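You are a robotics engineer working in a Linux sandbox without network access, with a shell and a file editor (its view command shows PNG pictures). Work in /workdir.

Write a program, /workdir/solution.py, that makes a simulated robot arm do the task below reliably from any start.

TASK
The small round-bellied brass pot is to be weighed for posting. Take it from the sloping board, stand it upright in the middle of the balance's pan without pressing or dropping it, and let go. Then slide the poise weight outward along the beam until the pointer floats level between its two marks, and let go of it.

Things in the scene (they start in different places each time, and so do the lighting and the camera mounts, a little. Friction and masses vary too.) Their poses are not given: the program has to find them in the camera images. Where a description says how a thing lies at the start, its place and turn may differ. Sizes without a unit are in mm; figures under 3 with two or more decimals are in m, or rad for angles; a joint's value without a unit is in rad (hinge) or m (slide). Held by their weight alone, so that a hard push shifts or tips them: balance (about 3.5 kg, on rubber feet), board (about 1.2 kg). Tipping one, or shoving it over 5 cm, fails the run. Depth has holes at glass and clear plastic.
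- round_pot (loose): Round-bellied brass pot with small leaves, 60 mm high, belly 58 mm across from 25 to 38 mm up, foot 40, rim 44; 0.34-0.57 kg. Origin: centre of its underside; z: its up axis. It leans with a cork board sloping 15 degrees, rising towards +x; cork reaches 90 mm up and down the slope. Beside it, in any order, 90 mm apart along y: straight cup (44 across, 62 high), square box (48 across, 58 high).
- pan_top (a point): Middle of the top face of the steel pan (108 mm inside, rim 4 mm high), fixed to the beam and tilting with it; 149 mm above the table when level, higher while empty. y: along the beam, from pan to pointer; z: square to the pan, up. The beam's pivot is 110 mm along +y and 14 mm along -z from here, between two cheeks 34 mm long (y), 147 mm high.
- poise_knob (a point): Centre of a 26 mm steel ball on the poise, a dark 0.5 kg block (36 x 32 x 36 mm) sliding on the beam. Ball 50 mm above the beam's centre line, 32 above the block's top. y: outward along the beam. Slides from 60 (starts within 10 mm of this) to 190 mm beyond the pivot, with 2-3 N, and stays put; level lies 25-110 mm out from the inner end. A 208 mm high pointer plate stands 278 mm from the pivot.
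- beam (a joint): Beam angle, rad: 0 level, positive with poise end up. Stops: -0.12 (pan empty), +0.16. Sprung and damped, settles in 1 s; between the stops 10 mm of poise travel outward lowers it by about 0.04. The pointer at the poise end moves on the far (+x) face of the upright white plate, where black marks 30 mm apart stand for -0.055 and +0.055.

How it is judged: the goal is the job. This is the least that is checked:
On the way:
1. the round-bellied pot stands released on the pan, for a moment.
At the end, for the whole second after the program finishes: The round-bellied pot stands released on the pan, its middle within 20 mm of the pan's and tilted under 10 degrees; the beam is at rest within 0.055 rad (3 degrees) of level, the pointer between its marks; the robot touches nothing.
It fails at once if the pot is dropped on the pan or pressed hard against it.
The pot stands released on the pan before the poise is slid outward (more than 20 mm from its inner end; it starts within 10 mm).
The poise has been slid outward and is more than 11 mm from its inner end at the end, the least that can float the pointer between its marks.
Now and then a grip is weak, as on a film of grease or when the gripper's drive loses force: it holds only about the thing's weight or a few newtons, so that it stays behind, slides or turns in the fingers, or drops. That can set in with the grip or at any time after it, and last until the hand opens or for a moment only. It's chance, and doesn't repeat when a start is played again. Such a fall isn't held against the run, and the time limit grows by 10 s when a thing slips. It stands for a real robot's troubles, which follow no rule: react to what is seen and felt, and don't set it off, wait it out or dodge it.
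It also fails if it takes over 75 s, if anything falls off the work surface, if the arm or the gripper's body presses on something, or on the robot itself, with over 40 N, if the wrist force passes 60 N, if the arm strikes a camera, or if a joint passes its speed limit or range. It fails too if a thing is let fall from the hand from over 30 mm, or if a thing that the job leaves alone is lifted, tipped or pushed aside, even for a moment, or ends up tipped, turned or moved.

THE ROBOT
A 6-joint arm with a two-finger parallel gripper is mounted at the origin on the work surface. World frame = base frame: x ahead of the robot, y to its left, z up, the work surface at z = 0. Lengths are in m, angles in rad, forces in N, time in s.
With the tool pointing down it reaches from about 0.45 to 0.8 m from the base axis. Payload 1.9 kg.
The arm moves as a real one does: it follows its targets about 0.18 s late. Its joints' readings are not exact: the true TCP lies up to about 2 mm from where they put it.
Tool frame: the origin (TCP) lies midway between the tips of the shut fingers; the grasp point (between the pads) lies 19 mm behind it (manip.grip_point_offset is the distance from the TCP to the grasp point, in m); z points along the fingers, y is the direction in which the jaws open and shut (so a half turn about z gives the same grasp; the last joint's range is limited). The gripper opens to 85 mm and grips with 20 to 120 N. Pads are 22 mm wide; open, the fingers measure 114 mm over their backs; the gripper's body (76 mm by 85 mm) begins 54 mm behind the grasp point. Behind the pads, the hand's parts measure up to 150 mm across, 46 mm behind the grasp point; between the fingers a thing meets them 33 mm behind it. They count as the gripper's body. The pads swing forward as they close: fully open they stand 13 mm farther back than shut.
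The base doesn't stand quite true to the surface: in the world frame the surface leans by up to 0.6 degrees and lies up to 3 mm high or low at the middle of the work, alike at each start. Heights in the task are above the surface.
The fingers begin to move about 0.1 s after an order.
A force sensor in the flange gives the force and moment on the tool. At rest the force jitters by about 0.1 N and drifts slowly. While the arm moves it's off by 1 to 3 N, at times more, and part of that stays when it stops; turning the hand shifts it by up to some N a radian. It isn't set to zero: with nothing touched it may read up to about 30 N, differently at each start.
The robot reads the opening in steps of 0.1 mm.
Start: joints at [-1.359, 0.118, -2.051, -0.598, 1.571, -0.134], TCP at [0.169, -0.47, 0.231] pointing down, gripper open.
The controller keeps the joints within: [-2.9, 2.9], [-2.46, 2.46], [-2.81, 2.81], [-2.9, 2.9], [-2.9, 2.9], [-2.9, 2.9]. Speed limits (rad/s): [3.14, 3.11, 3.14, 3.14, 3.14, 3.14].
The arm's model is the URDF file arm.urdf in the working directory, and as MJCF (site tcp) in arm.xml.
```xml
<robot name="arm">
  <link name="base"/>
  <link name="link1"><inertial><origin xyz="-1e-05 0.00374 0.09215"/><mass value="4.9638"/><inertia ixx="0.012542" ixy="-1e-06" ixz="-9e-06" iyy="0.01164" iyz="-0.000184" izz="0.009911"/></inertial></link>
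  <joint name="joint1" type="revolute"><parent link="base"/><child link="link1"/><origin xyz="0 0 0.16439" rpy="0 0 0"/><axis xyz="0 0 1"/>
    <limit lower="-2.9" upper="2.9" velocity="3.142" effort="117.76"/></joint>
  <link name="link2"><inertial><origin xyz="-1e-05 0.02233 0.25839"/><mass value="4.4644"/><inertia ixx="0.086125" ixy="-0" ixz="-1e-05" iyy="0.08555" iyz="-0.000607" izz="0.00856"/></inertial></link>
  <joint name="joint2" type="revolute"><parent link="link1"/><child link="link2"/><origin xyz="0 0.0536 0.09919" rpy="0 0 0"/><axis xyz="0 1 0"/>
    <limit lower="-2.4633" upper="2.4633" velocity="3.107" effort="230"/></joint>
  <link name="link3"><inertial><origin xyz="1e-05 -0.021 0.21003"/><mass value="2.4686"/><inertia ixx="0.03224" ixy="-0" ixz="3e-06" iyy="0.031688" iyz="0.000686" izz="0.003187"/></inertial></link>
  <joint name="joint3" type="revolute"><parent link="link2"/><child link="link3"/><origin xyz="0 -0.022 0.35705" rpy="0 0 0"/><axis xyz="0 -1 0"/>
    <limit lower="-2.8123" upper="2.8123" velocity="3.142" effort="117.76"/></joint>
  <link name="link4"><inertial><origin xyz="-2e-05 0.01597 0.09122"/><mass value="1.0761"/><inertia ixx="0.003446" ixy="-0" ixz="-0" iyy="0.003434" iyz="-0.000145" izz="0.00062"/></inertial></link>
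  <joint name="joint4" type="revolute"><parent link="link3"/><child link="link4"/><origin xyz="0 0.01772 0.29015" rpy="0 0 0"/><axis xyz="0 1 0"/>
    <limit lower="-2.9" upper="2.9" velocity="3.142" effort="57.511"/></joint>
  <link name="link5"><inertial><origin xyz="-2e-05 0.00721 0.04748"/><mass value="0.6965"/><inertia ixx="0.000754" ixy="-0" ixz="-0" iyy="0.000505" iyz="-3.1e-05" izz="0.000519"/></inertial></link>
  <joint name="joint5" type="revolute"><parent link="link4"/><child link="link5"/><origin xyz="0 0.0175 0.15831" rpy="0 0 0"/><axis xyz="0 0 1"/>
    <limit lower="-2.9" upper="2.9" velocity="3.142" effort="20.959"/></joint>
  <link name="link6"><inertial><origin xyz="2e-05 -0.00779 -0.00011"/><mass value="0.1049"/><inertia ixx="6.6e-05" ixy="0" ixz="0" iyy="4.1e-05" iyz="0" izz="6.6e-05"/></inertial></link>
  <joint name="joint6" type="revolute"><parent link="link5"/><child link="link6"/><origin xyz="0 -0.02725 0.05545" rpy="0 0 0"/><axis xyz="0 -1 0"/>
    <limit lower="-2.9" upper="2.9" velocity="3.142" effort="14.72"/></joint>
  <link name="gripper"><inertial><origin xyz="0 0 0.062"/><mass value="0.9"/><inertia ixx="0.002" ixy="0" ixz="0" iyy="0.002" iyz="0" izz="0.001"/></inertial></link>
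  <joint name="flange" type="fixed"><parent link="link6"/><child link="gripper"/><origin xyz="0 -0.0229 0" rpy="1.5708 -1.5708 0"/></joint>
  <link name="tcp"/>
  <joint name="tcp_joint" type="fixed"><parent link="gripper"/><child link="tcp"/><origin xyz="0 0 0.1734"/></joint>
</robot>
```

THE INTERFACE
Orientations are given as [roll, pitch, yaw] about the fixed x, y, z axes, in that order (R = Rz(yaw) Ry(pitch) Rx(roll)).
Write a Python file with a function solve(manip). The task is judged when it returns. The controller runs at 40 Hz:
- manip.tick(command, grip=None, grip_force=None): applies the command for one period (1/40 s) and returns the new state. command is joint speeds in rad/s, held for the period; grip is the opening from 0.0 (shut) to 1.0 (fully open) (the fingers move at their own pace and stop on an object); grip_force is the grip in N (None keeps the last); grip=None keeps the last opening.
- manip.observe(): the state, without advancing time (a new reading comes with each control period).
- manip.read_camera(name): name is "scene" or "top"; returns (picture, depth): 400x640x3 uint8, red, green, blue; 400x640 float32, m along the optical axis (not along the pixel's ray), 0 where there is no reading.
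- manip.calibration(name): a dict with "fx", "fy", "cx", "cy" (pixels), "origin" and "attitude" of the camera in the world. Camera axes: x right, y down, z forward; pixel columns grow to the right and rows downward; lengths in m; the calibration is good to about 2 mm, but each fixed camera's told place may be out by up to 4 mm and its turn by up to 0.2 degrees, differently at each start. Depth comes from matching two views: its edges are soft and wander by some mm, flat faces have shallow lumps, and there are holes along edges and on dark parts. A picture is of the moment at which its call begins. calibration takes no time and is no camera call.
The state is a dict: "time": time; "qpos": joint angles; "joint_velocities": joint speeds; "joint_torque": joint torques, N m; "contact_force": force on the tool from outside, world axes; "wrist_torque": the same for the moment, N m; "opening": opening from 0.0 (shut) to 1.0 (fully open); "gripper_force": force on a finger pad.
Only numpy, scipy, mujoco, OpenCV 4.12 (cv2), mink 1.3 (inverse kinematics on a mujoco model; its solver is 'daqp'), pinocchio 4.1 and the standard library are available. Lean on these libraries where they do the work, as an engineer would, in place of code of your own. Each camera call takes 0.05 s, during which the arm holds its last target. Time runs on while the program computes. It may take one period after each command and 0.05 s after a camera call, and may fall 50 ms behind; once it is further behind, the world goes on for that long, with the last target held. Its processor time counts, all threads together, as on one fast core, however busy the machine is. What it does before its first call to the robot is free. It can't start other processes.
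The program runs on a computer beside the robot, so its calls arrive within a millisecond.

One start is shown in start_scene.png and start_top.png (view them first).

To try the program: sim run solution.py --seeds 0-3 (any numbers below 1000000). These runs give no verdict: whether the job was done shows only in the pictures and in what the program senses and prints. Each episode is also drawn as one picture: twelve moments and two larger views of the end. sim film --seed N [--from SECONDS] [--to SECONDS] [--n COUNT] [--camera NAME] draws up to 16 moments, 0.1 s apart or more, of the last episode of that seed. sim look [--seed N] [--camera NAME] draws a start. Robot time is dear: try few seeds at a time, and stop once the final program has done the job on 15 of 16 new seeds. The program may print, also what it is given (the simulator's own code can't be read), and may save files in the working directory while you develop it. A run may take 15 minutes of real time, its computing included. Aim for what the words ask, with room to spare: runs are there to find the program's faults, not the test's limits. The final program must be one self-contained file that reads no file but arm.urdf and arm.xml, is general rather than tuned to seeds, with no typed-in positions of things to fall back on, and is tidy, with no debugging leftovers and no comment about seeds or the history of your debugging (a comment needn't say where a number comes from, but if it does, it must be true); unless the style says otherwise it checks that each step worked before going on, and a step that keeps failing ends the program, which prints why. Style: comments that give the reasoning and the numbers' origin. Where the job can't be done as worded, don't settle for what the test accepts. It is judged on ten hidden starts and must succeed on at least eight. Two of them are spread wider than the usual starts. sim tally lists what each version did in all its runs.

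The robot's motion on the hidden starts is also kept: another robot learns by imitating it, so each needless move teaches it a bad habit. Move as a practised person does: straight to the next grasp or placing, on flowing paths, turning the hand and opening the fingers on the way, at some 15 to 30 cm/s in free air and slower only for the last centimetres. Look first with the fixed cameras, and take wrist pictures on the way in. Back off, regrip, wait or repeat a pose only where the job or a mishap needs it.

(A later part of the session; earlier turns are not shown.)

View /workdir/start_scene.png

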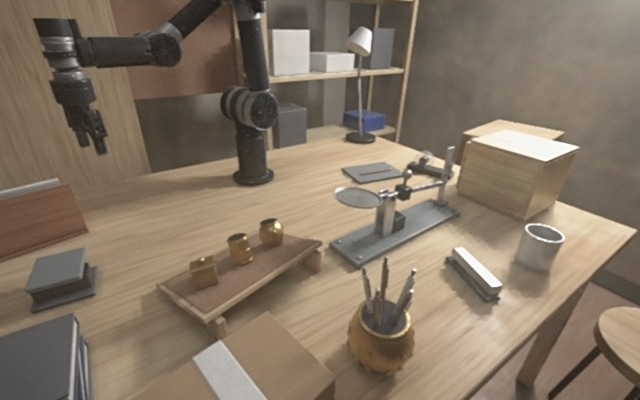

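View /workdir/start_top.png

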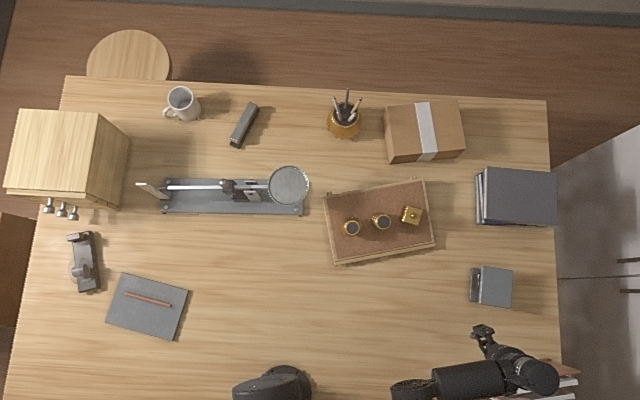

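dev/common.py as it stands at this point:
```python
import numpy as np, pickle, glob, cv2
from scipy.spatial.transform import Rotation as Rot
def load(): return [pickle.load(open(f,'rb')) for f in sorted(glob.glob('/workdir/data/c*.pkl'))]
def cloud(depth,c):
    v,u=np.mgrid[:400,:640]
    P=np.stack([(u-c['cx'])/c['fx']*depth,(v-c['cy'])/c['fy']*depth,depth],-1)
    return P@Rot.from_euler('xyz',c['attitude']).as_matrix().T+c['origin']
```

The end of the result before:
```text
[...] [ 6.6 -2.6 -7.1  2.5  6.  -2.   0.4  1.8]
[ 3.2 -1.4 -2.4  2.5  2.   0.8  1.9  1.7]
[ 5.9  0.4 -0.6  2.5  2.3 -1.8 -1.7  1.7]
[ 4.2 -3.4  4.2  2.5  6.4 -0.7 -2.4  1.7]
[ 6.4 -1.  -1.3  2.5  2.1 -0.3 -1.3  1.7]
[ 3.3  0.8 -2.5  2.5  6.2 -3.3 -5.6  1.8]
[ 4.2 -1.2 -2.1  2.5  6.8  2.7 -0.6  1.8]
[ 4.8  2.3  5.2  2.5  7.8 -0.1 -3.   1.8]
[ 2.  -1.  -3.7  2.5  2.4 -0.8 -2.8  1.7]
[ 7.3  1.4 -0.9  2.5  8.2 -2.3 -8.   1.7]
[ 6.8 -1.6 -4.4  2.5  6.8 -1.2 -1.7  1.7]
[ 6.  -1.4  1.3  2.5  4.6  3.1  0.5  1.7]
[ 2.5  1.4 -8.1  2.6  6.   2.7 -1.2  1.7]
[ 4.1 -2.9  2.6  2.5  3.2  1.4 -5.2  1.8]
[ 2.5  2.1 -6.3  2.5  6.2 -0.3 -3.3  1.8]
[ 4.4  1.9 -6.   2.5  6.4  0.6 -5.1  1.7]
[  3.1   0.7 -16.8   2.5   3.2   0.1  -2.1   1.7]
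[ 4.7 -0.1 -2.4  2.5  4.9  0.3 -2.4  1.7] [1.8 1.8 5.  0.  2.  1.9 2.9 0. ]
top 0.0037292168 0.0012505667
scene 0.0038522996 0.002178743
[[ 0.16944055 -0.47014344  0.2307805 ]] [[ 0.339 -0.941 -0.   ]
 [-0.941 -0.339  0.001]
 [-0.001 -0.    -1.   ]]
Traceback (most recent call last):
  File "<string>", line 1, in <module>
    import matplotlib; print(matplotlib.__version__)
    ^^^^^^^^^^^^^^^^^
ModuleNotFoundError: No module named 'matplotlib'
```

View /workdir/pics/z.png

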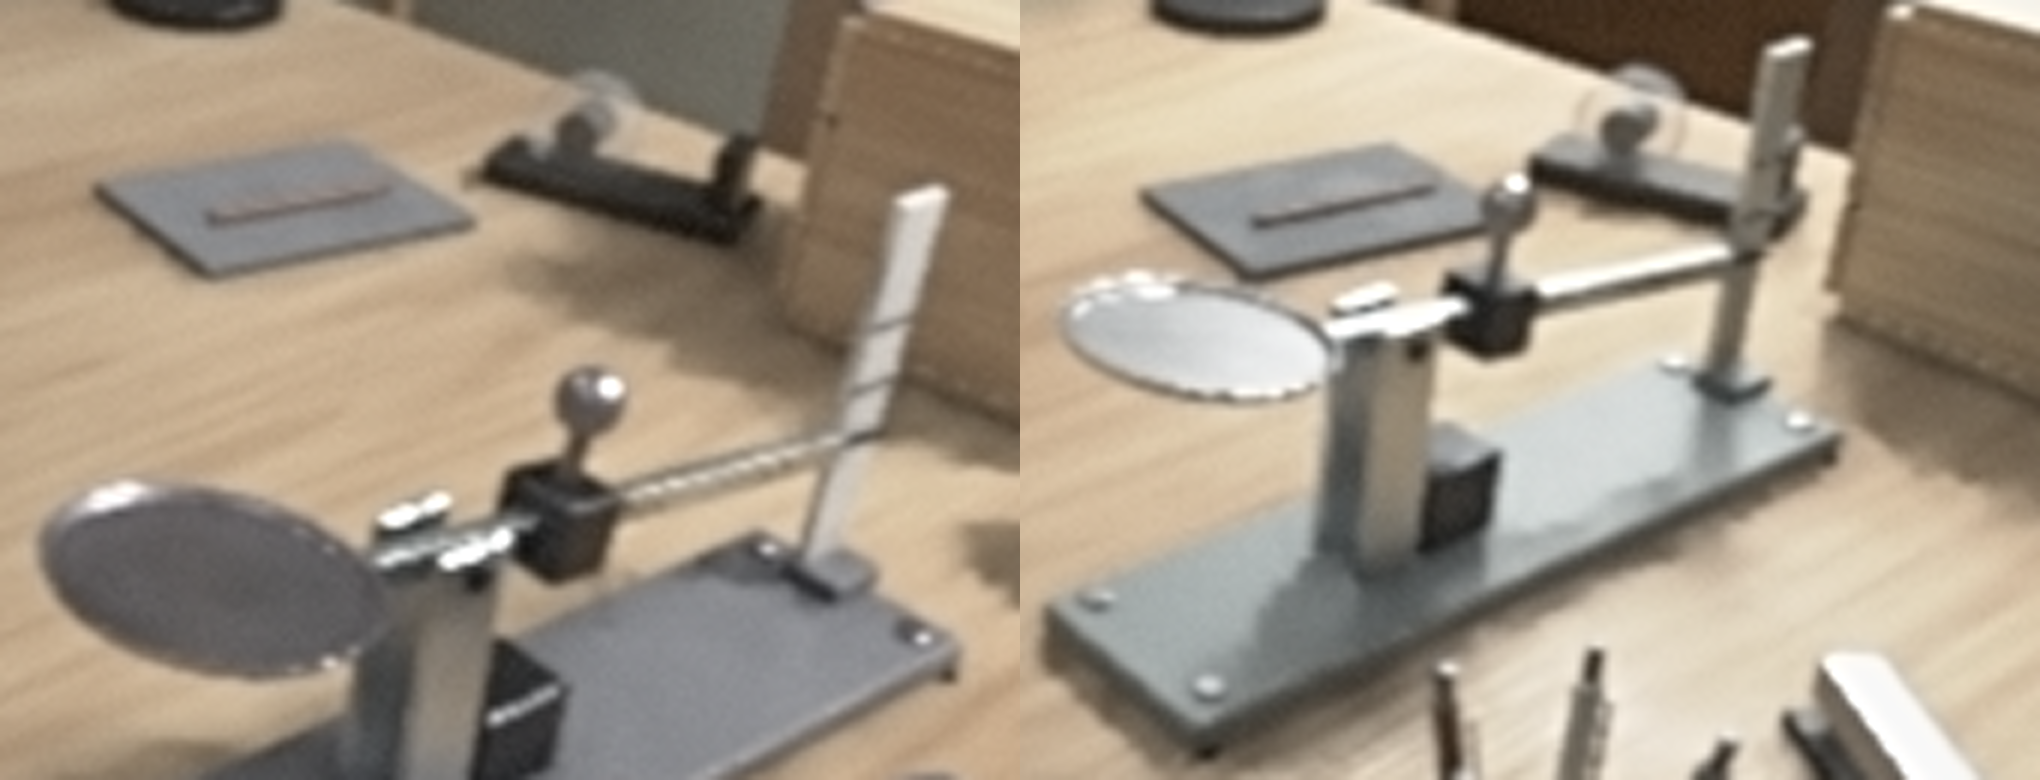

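```bash
cd /workdir/dev; cat > per.py <<'E'
import numpy as np, cv2
from scipy import ndimage, optimize
from scipy.spatial.transform import Rotation
SURFACE=np.array([0.0048,0.0,-0.0053])
UP=np.array([0,0,1.])
def unit(v): return np.asarray(v,float)/np.linalg.norm(v)
def surface_z(p): return p[...,0]*SURFACE[0]+p[...,1]*SURFACE[1]+SURFACE[2]
def height(p): return p[...,2]-surface_z(p)
def fit_plane(P,start,tols):
    A=np.c_[P[:,:2],np.ones(len(P))]; c=start
    for t in tols:
        k=np.abs(P[:,2]-A@c)<t; c=np.linalg.lstsq(A[k],P[k,2],rcond=None)[0]
    return c
def normal_of(c): return unit([-c[0],-c[1],1])
class Camera:
    def __init__(s,cal,depth,share,level=True):
        s.origin=np.array(cal['origin']); s.R=Rotation.from_euler('xyz',cal['attitude']).as_matrix(); s.cal=cal
        v,u=np.mgrid[:400,:640]
        s.pix=np.stack([(u-cal['cx'])/cal['fx'],(v-cal['cy'])/cal['fy'],np.ones(u.shape)],-1)
        s.scale=1
        P=((s.pix*depth[...,None])[::3,::3][depth[::3,::3]>0])@s.R.T+s.origin
        P=P[(P[:,0]>.2)&(P[:,0]<.9)&(abs(P[:,1])<.5)]
        c=fit_plane(P,SURFACE,(.025,.012,.006,.005))
        n=normal_of(c); n0=normal_of(SURFACE)
        if level: s.R=Rotation.from_rotvec(np.cross(n,n0)).as_matrix()@s.R
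        seen=(s.origin[2]-c@[*s.origin[:2],1]); told=height(s.origin)
        if not level:
            p=np.array([.6,0,0]); told=seen+ (c@[.6,0,1]-surface_z(p))
        s.scale=1+share*(told-seen)/seen
        s.origin[2]+=seen*s.scale-told
        s.rays=s.pix@s.R.T
    def cloud(s,depth): return s.origin+s.rays*(depth*s.scale)[...,None]
    def project(s,p):
        q=(p-s.origin)@s.R
        return q[...,:2]/q[...,2:]*s.cal['fx']+[s.cal['cx'],s.cal['cy']]
def meandepth(fr):
    a=np.array([f[1] for f in fr]); n=(a>0).sum(0)
    return np.where(n>=len(fr)-1,a.sum(0)/np.maximum(n,1),0)
CELL=.003; X0,Y0=.25,-.6; NX,NY=230,400
def heightmap(P):
    h=height(P); i=((P[:,0]-X0)/CELL).astype(int); j=((P[:,1]-Y0)/CELL).astype(int)
    k=(i>=0)&(i<NX)&(j>=0)&(j<NY)
    H=np.full((NX,NY),-1,np.float32); np.maximum.at(H,(i[k],j[k]),h[k].astype(np.float32)); return H
def cellxy(i,j): return np.stack([X0+(i+.5)*CELL,Y0+(j+.5)*CELL],-1)
def disc(r0,r1):
    n=int(r1/CELL)+1; r=np.hypot(*np.mgrid[-n:n+1,-n:n+1])*CELL
    k=((r>=r0)&(r<=r1)).astype(np.float32); return k/k.sum()
def rough_balance(P,H):
    at=(np.abs(H-.162)<.016).astype(np.float32)
    sc=cv2.filter2D(at,-1,disc(0,.048))-cv2.filter2D((H>.12).astype(np.float32),-1,disc(.066,.085))
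    i,j=np.unravel_index(sc.argmax(),sc.shape); c=cellxy(i,j)
    h=height(P); d=P[:,:2]-c; r=np.hypot(*d.T); k=(h>.09)&(h<.21)&(r>.08)&(r<.24)
    a=np.arctan2(d[k,1],d[k,0]); cand=np.radians(np.arange(-180,180,2))
    votes=(np.cos(a[:,None]-cand)>np.cos(.1)).sum(0)
    return c,cand[votes.argmax()]-np.pi/2,sc.max()
def rough_board(P,H):
    ok=(H>-.5).astype(np.float32)
    S=cv2.GaussianBlur(H*ok,(0,0),2.5)/np.maximum(cv2.GaussianBlur(ok,(0,0),2.5),1e-3)
    gx,gy=np.gradient(S,CELL); g=np.hypot(gx,gy)
    m=(abs(g-.268)<.12)&(S>.012)&(S<.12)
    m=ndimage.binary_opening(m,iterations=2)
    lab,n=ndimage.label(m); best=np.bincount(lab.ravel())[1:].argmax()+1
    i,j=np.nonzero(lab==best); xy=cellxy(i,j)
    sl=np.array([np.median(gx[i,j]),np.median(gy[i,j])]); c=np.r_[sl,np.median(S[i,j]-xy@sl)]
    Q=np.c_[xy,H[i,j]]; c=fit_plane(Q,c,(.01,.006))
    xy_all=cellxy(*np.mgrid[:NX,:NY]); above=S-(xy_all@c[:2]+c[2])
    on=(abs(above)<.006)&(S>.015); lab2,_=ndimage.label(ndimage.binary_opening(on,iterations=2)); b=np.bincount(lab2[i,j][lab2[i,j]>0]).argmax()
    i,j=np.nonzero(lab2==b); xy=cellxy(i,j)
    up=unit(c[:2]); ax=np.array([up,[-up[1],up[0]]]); q=xy@ax.T
    lo,hi=np.percentile(q,[1,99],axis=0)
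    return c,((lo+hi)/2)@ax,hi-lo
E
cat > v4.py <<'E'
from common import *; from per import *
D=load(); tiles=[];t2=[]
def scat(pts,rng,px=1500,cols=None):
    (a0,a1),(b0,b1)=rng; im=np.full((int((b1-b0)*px),int((a1-a0)*px),3),255,np.uint8)
    for p,c in zip(pts,[(255,0,0),(0,0,255)]):
        u=((p[:,0]-a0)*px).astype(int);v=((b1-p[:,1])*px).astype(int);k=(u>=0)&(u<im.shape[1]-1)&(v>=0)&(v<im.shape[0]-1)
        for du in(0,1):
            for dv in(0,1): im[v[k]+dv,u[k]+du]=c
    return im
for k,d in enumerate(D):
    C={};P={}
    for n,sh in(("top",.8),("scene",.35)):
        dep=meandepth(d[n]);C[n]=Camera(d[n+'_cal'],dep,sh);P[n]=C[n].cloud(dep)[dep>0]
    H=heightmap(P['top'])
    c,yaw,sc=rough_balance(P['top'],H); pl,bc,sz=rough_board(P['top'],H)
    print(k,c.round(3),round(np.degrees(yaw)),round(sc,2),'|',np.degrees(np.arctan(np.hypot(*pl[:2]))).round(1),np.degrees(np.arctan2(pl[1],pl[0])).round(1),bc.round(3),sz.round(3),round(pl@[*bc,1],4))
    if k<4:
        R=Rot.from_euler('z',yaw).as_matrix();Q=[(np.c_[p[:,:2]-c,height(p)])@R for p in P.values()]
        Q=[q[(abs(q[:,0])<.07)&(q[:,2]>.006)] for q in Q]
        tiles.append(np.vstack([scat([q[:,1:] for q in Q],((-.08,.44),(0,.22)),2000),scat([q[q[:,2]>.09][:,[1,0]] for q in Q],((-.08,.44),(-.07,.07)),2000)]))
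        n=normal_of(pl);y=unit([-pl[1],pl[0],0]);R=np.c_[np.cross(y,n),y,n]
        Q=[(np.c_[p[:,:2],height(p)]-[*bc,pl@[*bc,1]])@R for p in P.values()]
        Q=[q[(abs(q[:,0])<.11)&(abs(q[:,1])<.17)] for q in Q]
        t2.append(np.vstack([scat([q[abs(q[:,0])<.05][:,1:] for q in Q],((-.17,.17),(-.01,.08)),3000),scat([q[(q[:,2]>.015)&(q[:,2]<.048)][:,[1,0]] for q in Q],((-.17,.17),(-.06,.06)),3000)]))
for nm,t in(('bal',tiles),('brd',t2)): cv2.imwrite(f'../pics/{nm}.png',np.vstack([np.hstack(t[:2]),np.hstack(t[2:])]))
E
python v4.py
```

View /workdir/pics/bal.png

View /workdir/pics/brd.png

```text
0 [0.546 0.058] -8 0.94 | 15.2 -5.1 [ 0.527 -0.209] [0.191 0.291] 0.0464
1 [0.578 0.083] 10 0.95 | 16.3 7.7 [ 0.45  -0.244] [0.178 0.28 ] 0.0474
2 [0.53 0.02] -8 0.97 | 15.8 2.0 [ 0.558 -0.247] [0.188 0.288] 0.0463
3 [ 0.626 -0.112] 0 0.94 | 13.9 15.8 [ 0.579 -0.347] [0.187 0.284] 0.0499
4 [0.558 0.002] -6 0.93 | 14.0 -2.7 [ 0.544 -0.25 ] [0.186 0.285] 0.0477
5 [ 0.678 -0.088] -2 0.91 | 13.8 7.3 [ 0.451 -0.256] [0.196 0.287] 0.047
6 [0.458 0.074] -2 0.98 | 15.9 18.7 [ 0.5  -0.25] [0.187 0.288] 0.0462
7 [0.564 0.02 ] -4 0.96 | 13.3 -16.9 [ 0.545 -0.242] [0.195 0.281] 0.0493
8 [0.5   0.052] 6 0.98 | 13.4 9.7 [ 0.561 -0.316] [0.2   0.292] 0.0453
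9 [0.62  0.011] 4 0.93 | 16.9 -15.1 [ 0.61  -0.347] [0.187 0.297] 0.0448
10 [0.546 0.014] -6 0.96 | 13.1 5.0 [ 0.523 -0.363] [0.189 0.284] 0.0502
11 [0.51  0.046] -8 0.95 | 14.5 -1.3 [ 0.601 -0.257] [0.188 0.281] 0.0485
12 [0.564 0.086] -4 0.95 | 13.0 28.9 [ 0.596 -0.244] [0.19  0.287] 0.0494
13 [0.636 0.032] 0 0.93 | 15.2 10.1 [ 0.406 -0.278] [0.197 0.293] 0.0447
14 [ 0.674 -0.022] 10 0.91 | 18.4 27.7 [ 0.566 -0.281] [0.159 0.284] 0.0445
15 [0.651 0.032] -6 0.89 | 13.7 20.2 [ 0.52  -0.224] [0.198 0.29 ] 0.0458
16 [0.45 0.11] -4 0.94 | 14.4 -0.4 [ 0.416 -0.234] [0.195 0.285] 0.0478
17 [0.534 0.011] -2 0.98 | 14.8 -26.1 [ 0.388 -0.367] [0.194 0.286] 0.0466
18 [ 0.504 -0.028] -8 0.98 | 12.7 9.9 [ 0.54  -0.273] [0.204 0.292] 0.045
19 [0.438 0.101] -8 0.98 | 16.1 -24.4 [ 0.406 -0.301] [0.19  0.288] 0.0475
```

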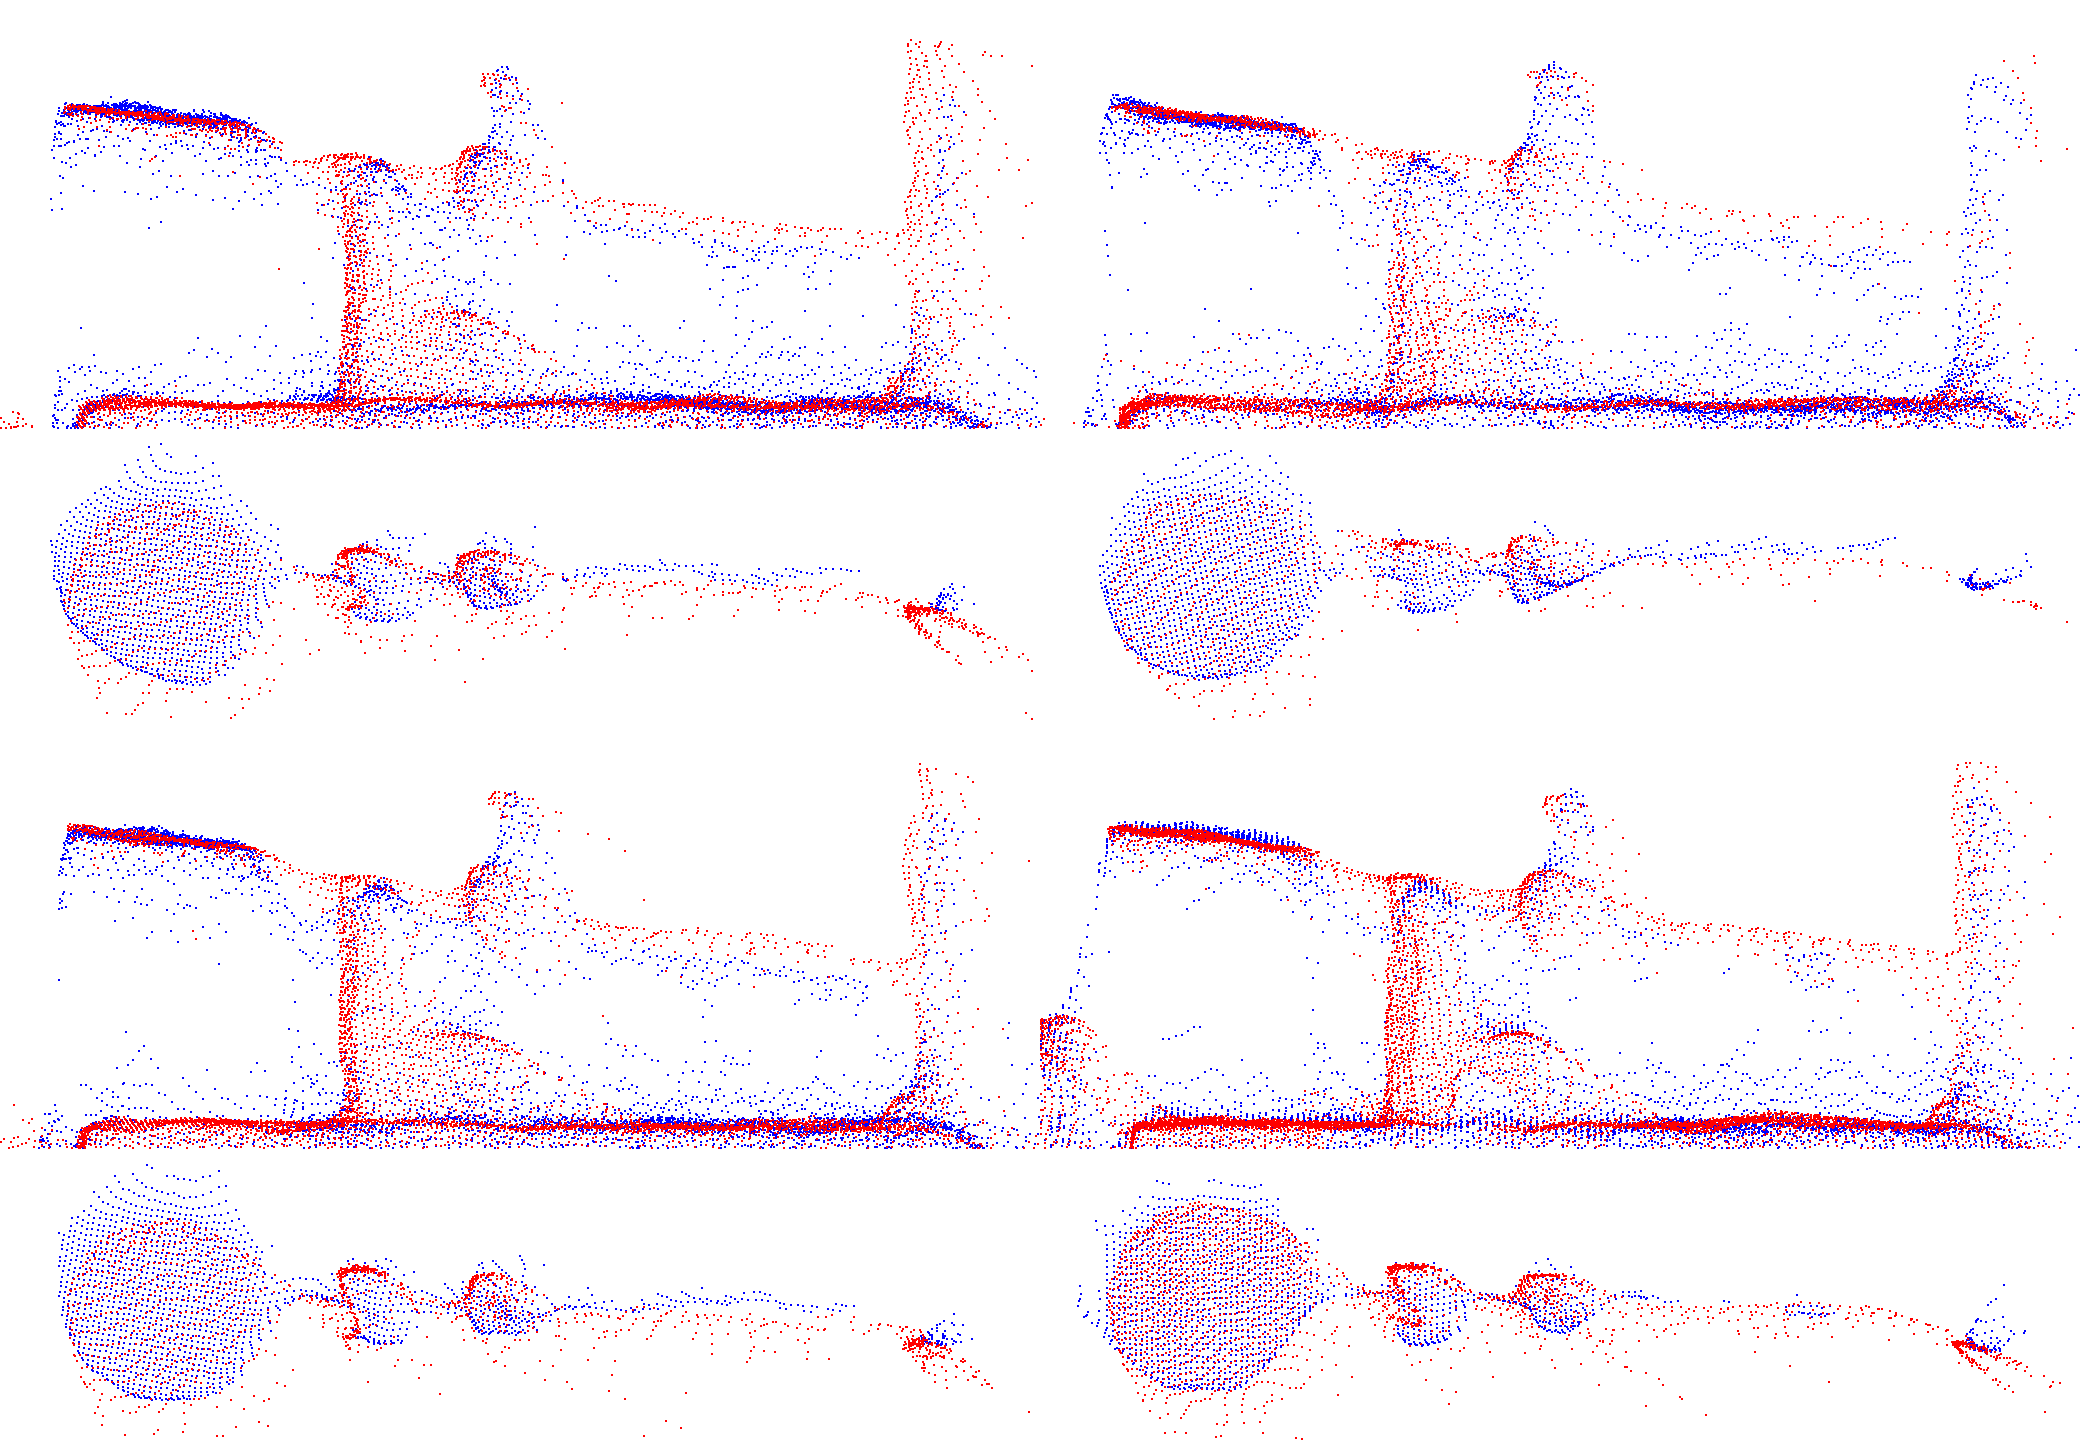

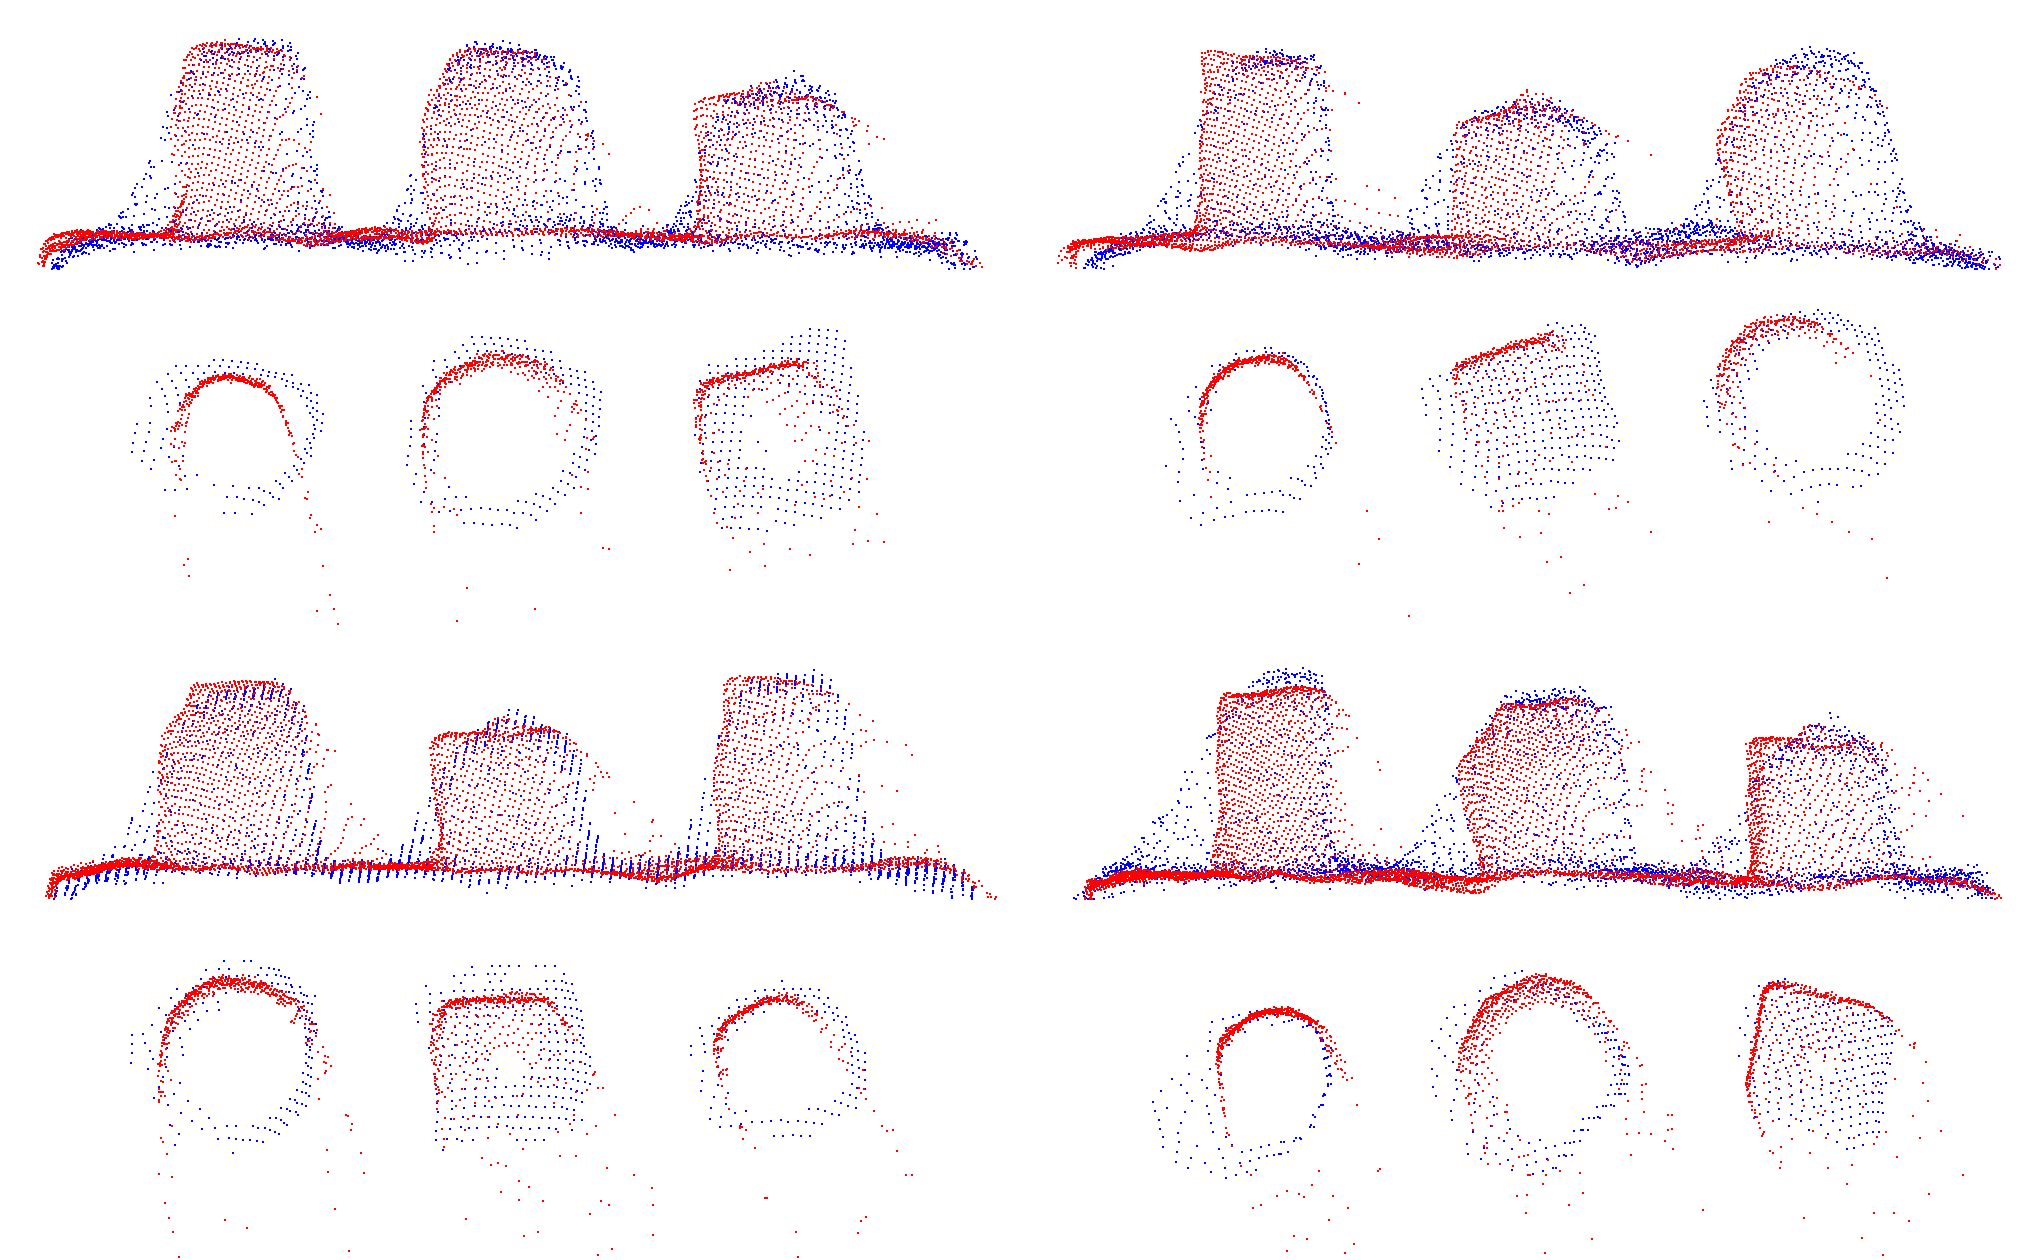

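```bash
cd /workdir/dev; cat >> per.py <<'E'
def rot(v): return Rotation.from_rotvec(v).as_matrix()
POT=np.array([(0,.020),(.012,.026),(.025,.029),(.038,.029),(.060,.022)])
CUP=np.array([(0,.022),(.062,.022)])
def lathe(P,base,axis,prof):
    d=P-base; z=d@axis; r=np.linalg.norm(d-z[:,None]*axis,axis=1)
    a=r-np.interp(z,*prof.T); b=np.maximum(z-prof[-1,0],-z)
    return np.where((a>0)&(b>0),np.hypot(a,b),np.maximum(a,b))
def sharp(cam,depth,lim=.012):
    """points away from depth edges"""
    d=depth.astype(np.float32); k=np.ones((3,3),np.uint8)
    step=cv2.dilate(d,k)-cv2.erode(np.where(d>0,d,9).astype(np.float32),k)
    return (d>0)&(step<lim)
def sample(img,uv):
    return cv2.remap(img,uv[...,0].astype(np.float32),uv[...,1].astype(np.float32),cv2.INTER_LINEAR)
def frame_z(n):
    y=unit(np.cross(n,[1,0,0])); return np.c_[np.cross(y,n),y,n]
def mouth(cam,rgb,c,n):
    F=frame_z(n); g=np.mgrid[-32:33,-32:33].transpose(1,2,0)*.001
    for _ in range(2):
        im=sample(rgb,cam.project(c+g@F[:,:2].T)).astype(np.float32)
        w=im[...,0]-im[...,2]*.5
        r=np.hypot(g[...,0],g[...,1]); lo=np.percentile(w[r<.015],25); hi=np.percentile(w[(r>.018)&(r<.03)],40)
        m=np.clip(((lo+hi)/2-w)/(hi-lo)*3+.5,0,1)
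        m=cv2.morphologyEx(m,cv2.MORPH_OPEN,cv2.getStructuringElement(cv2.MORPH_ELLIPSE,(11,11)))*(r<.026)
        c=c+F[:,:2]@((g*m[...,None]).sum((0,1))/m.sum())
    return c,np.sqrt(m.sum()/np.pi),im
E
cat > v5.py <<'E'
from common import *; from per import *
D=load(); tiles=[];E=[]
for k,d in enumerate(D):
    C={};P={};S={};RGB={}
    for n,sh,lim in(("top",.8,.03),("scene",.35,.015)):
        dep=meandepth(d[n]);C[n]=Camera(d[n+'_cal'],dep,sh);cl=C[n].cloud(dep);P[n]=cl[dep>0];S[n]=cl[sharp(C[n],dep,lim)];RGB[n]=np.mean([f[0] for f in d[n]],0).astype(np.float32)
    H=heightmap(P['top']); pl,bc,sz=rough_board(P['top'],H); pl=pl+SURFACE
    pls={}
    for n in P:
        y=unit([-pl[1],pl[0]]);q=(S[n][:,:2]-bc)@np.c_[[y[1],-y[0]],y]
        pls[n]=fit_plane(S[n][(abs(q[:,0])<.075)&(abs(q[:,1])<.125)&(abs(q[:,0])>.04)],pl,(.012,.006,.004))
    nn=unit(normal_of(pls['top'])+2*normal_of(pls['scene'])); y=unit(np.cross(UP,-nn))
    o=np.r_[bc,(pls['top']+2*pls['scene'])@[*bc,1]/3]
    out=[];res=[]
    for s in(-.09,0,.09):
        c=o+y*s; z=(P['top']-c)@nn; m=(z>.035)&(z<.08)&(np.linalg.norm(np.cross(P['top']-c,nn),axis=1)<.05)
        c=P['top'][m].mean(0); c=c-nn*((c-o)@nn); row=[]
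        for prof in(POT,CUP):
            for n in P:
                Q=S[n];z=(Q-c)@nn;Q=Q[(z>.012)&(z<.075)&(np.linalg.norm(np.cross(Q-c,nn),axis=1)<.042)]
                F=frame_z(nn)[:,:2]
                r=optimize.least_squares(lambda x:lathe(Q,c+F@x,nn,prof),[0,0],loss='soft_l1',f_scale=.002,x_scale=.01)
                row.append((np.abs(r.fun).clip(0,.008).mean()*1000,c+F@r.x))
        res.append(row); out.append(np.round([x[0] for x in row],1))
    sc=[(o_[0]+o_[1]) for o_ in out]; i=np.argmin(sc)
    mt,rt,it=mouth(C['top'],RGB['top'],res[i][0][1]+nn*.06,nn); ms,rs,isc=mouth(C['scene'],RGB['scene'],res[i][1][1]+nn*.06,nn)
    tiles+= [it,isc]
    e=np.r_[(mt-nn*.06-res[i][0][1])[:2],(ms-nn*.06-res[i][1][1])[:2],(mt-ms)[:2],(res[i][0][1]-res[i][1][1])[:2]]*1000;E.append(e)
    print(k,np.degrees([np.arccos(normal_of(p)@normal_of(SURFACE)) for p in pls.values()]).round(1),round((o[2]-surface_z(o))*1000,1),*out,i,e.round(1),round(rt,1),round(rs,1))
print(np.mean(E,0).round(1),np.std(E,0).round(1))
cv2.imwrite('../pics/z.png',cv2.resize(np.vstack([np.hstack(tiles[i:i+10]) for i in range(0,40,10)])[...,::-1],None,fx=2,fy=2))
E
python v5.py
```

View /workdir/pics/z.png

```text
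0 [14.6 14.8] 47.7 [2.9 2.5 2.7 0.8] [2.4 1.  3.  2.1] [5.6 2.6 5.4 2.8] 1 [ 0.5  1.8  1.9 -1.6  2.8  4.   4.1  0.7] 15.6 17.0
1 [14.8 15.1] 45.4 [2.3 2.  2.4 0.7] [5.7 2.1 5.3 2.3] [3.1 1.2 3.8 2.2] 0 [ 0.9  7.3 -0.2 -2.6  4.5  2.9  3.4 -7. ] 16.7 17.5
2 [15.1 14.7] 47.6 [3.2 1.2 4.  2.1] [5.5 2.7 5.2 2.9] [2.8 1.9 3.  0.7] 0 [-1.8  4.5  0.5 -0.8  3.4  1.9  5.6 -3.4] 15.5 16.8
3 [14.8 14.9] 47.4 [3.6 2.1 2.7 0.9] [2.5 1.6 3.4 2.9] [5.1 3.4 4.9 2.8] 1 [-0.9  4.1  4.  -1.4 -3.9 -0.1  1.  -5.6] 15.4 17.4
4 [14.2 15.2] 47.9 [3.  0.9 3.4 2.2] [3.  1.9 3.8 0.9] [6.  2.5 5.  2.7] 0 [-0.3  1.1  3.8 -0.9 -4.2  2.9 -0.1  0.8] 15.0 17.7
5 [14.6 14.7] 46.9 [2.6 0.8 3.  2.1] [5.3 3.1 5.2 2.7] [3.3 2.  3.  1.1] 0 [-1.1  2.4  2.3 -1.4 -5.2  1.2 -1.7 -2.6] 15.9 16.8
6 [15.3 14.9] 45.8 [2.4 1.2 3.4 2.1] [5.3 3.3 5.  2.9] [3.2 2.2 2.8 0.9] 0 [-0.9 -1.1  1.7 -0.1  0.2  2.5  2.8  3.4] 15.4 17.4
7 [14.8 15.3] 46.3 [5.2 2.9 5.4 3.1] [3.  1.1 3.8 2.3] [3.2 2.  2.8 0.8] 1 [-2.2  1.6  2.3 -2.2 -4.5  1.5  0.  -2.3] 15.0 17.7
8 [14.7 14.8] 47.0 [2.8 2.2 2.2 0.7] [2.9 0.8 3.4 2.2] [5.2 3.  5.4 2.4] 1 [ 0.9  1.5  1.9 -1.7 -1.7 -3.5 -0.7 -6.7] 15.6 17.6
9 [15.4 14.5] 48.6 [2.4 2.3 2.9 0.7] [5.6 3.3 5.  3.4] [3.1 0.9 3.9 2. ] 2 [-1.8  0.2 -1.9  0.3 10.7  0.7 10.5  0.9] 15.3 16.6
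10 [15.3 15.1] 48.4 [5.2 2.9 5.1 3.1] [2.7 2.  2.4 0.7] [2.7 1.1 3.5 2. ] 2 [-0.1  0.2 -0.3 -0.8  2.5 -5.8  2.3 -6.8] 15.4 17.2
11 [14.6 14.8] 47.8 [5.3 3.5 5.  3.2] [2.8 1.8 3.1 0.8] [3.1 1.2 3.6 2.2] 2 [ 2.9  3.4  2.1 -0.6  0.3  3.4 -0.5 -0.6] 15.1 16.3
12 [14.9 15. ] 48.0 [2.8 1.  3.5 2.2] [2.8 2.  2.2 1. ] [5.4 3.3 5.  2.8] 0 [ 1.3  1.3  0.3  0.1  0.4 -1.6 -0.6 -2.8] 15.7 16.5
13 [14.1 16. ] 46.1 [5.3 3.  5.  2.5] [2.5 1.8 2.8 0.9] [3.2 1.4 3.9 2.4] 1 [ 4.6  7.5 -4.1  1.  12.9 -1.1  4.2 -7.6] 16.8 16.8
14 [15.6 14.6] 42.4 [4.8 3.5 5.2 3.3] [2.4 1.  3.2 2. ] [2.5 2.3 3.2 0.7] 1 [ 2.7  6.7  0.5 -0.1 -1.6  5.  -3.8 -1.7] 16.0 16.5
15 [14.4 15.8] 47.5 [2.4 0.9 2.9 2.1] [5.1 2.8 4.9 2.5] [2.8 2.3 2.9 0.9] 0 [ 0.1  0.2 -0.   1.4  5.5  1.3  5.3  2.5] 15.8 16.5
16 [15.2 14.1] 47.1 [2.5 2.4 3.1 1.3] [5.2 2.2 5.4 2.2] [3.  1.6 3.6 2.6] 2 [ -1.2   0.    6.1  -7.3 -11.5   4.5  -4.2  -2.9] 15.6 16.5
17 [14.5 15.3] 46.0 [2.8 1.8 2.3 1. ] [2.5 1.4 2.8 2.6] [5.1 2.5 5.3 2.2] 1 [ 1.7 -2.1  0.8 -0.5 -2.8  3.3 -3.7  4.9] 15.7 15.9
18 [15.  15.2] 47.7 [2.3 2.4 2.5 0.7] [5.2 3.3 5.  3.1] [2.9 1.1 3.6 2. ] 2 [-0.8  1.  -0.  -0.9  2.1 -1.7  2.9 -3.6] 15.1 17.1
19 [14.6 14.9] 47.3 [2.3 2.1 2.7 0.8] [2.8 1.3 3.7 2.6] [5.6 2.  5.1 2.3] 1 [ 0.2  0.2 -0.6 -1.3  6.1  3.   5.3  1.6] 15.3 16.7
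[ 0.2  2.1  1.  -1.1  0.8  1.2  1.6 -1.9] [1.7 2.6 2.1 1.7 5.5 2.7 3.6 3.6]
[ WARN:0@15.501] global loadsave.cpp:1063 imwrite_ Unsupported depth image for selected encoder is fallbacked to CV_8U.
```

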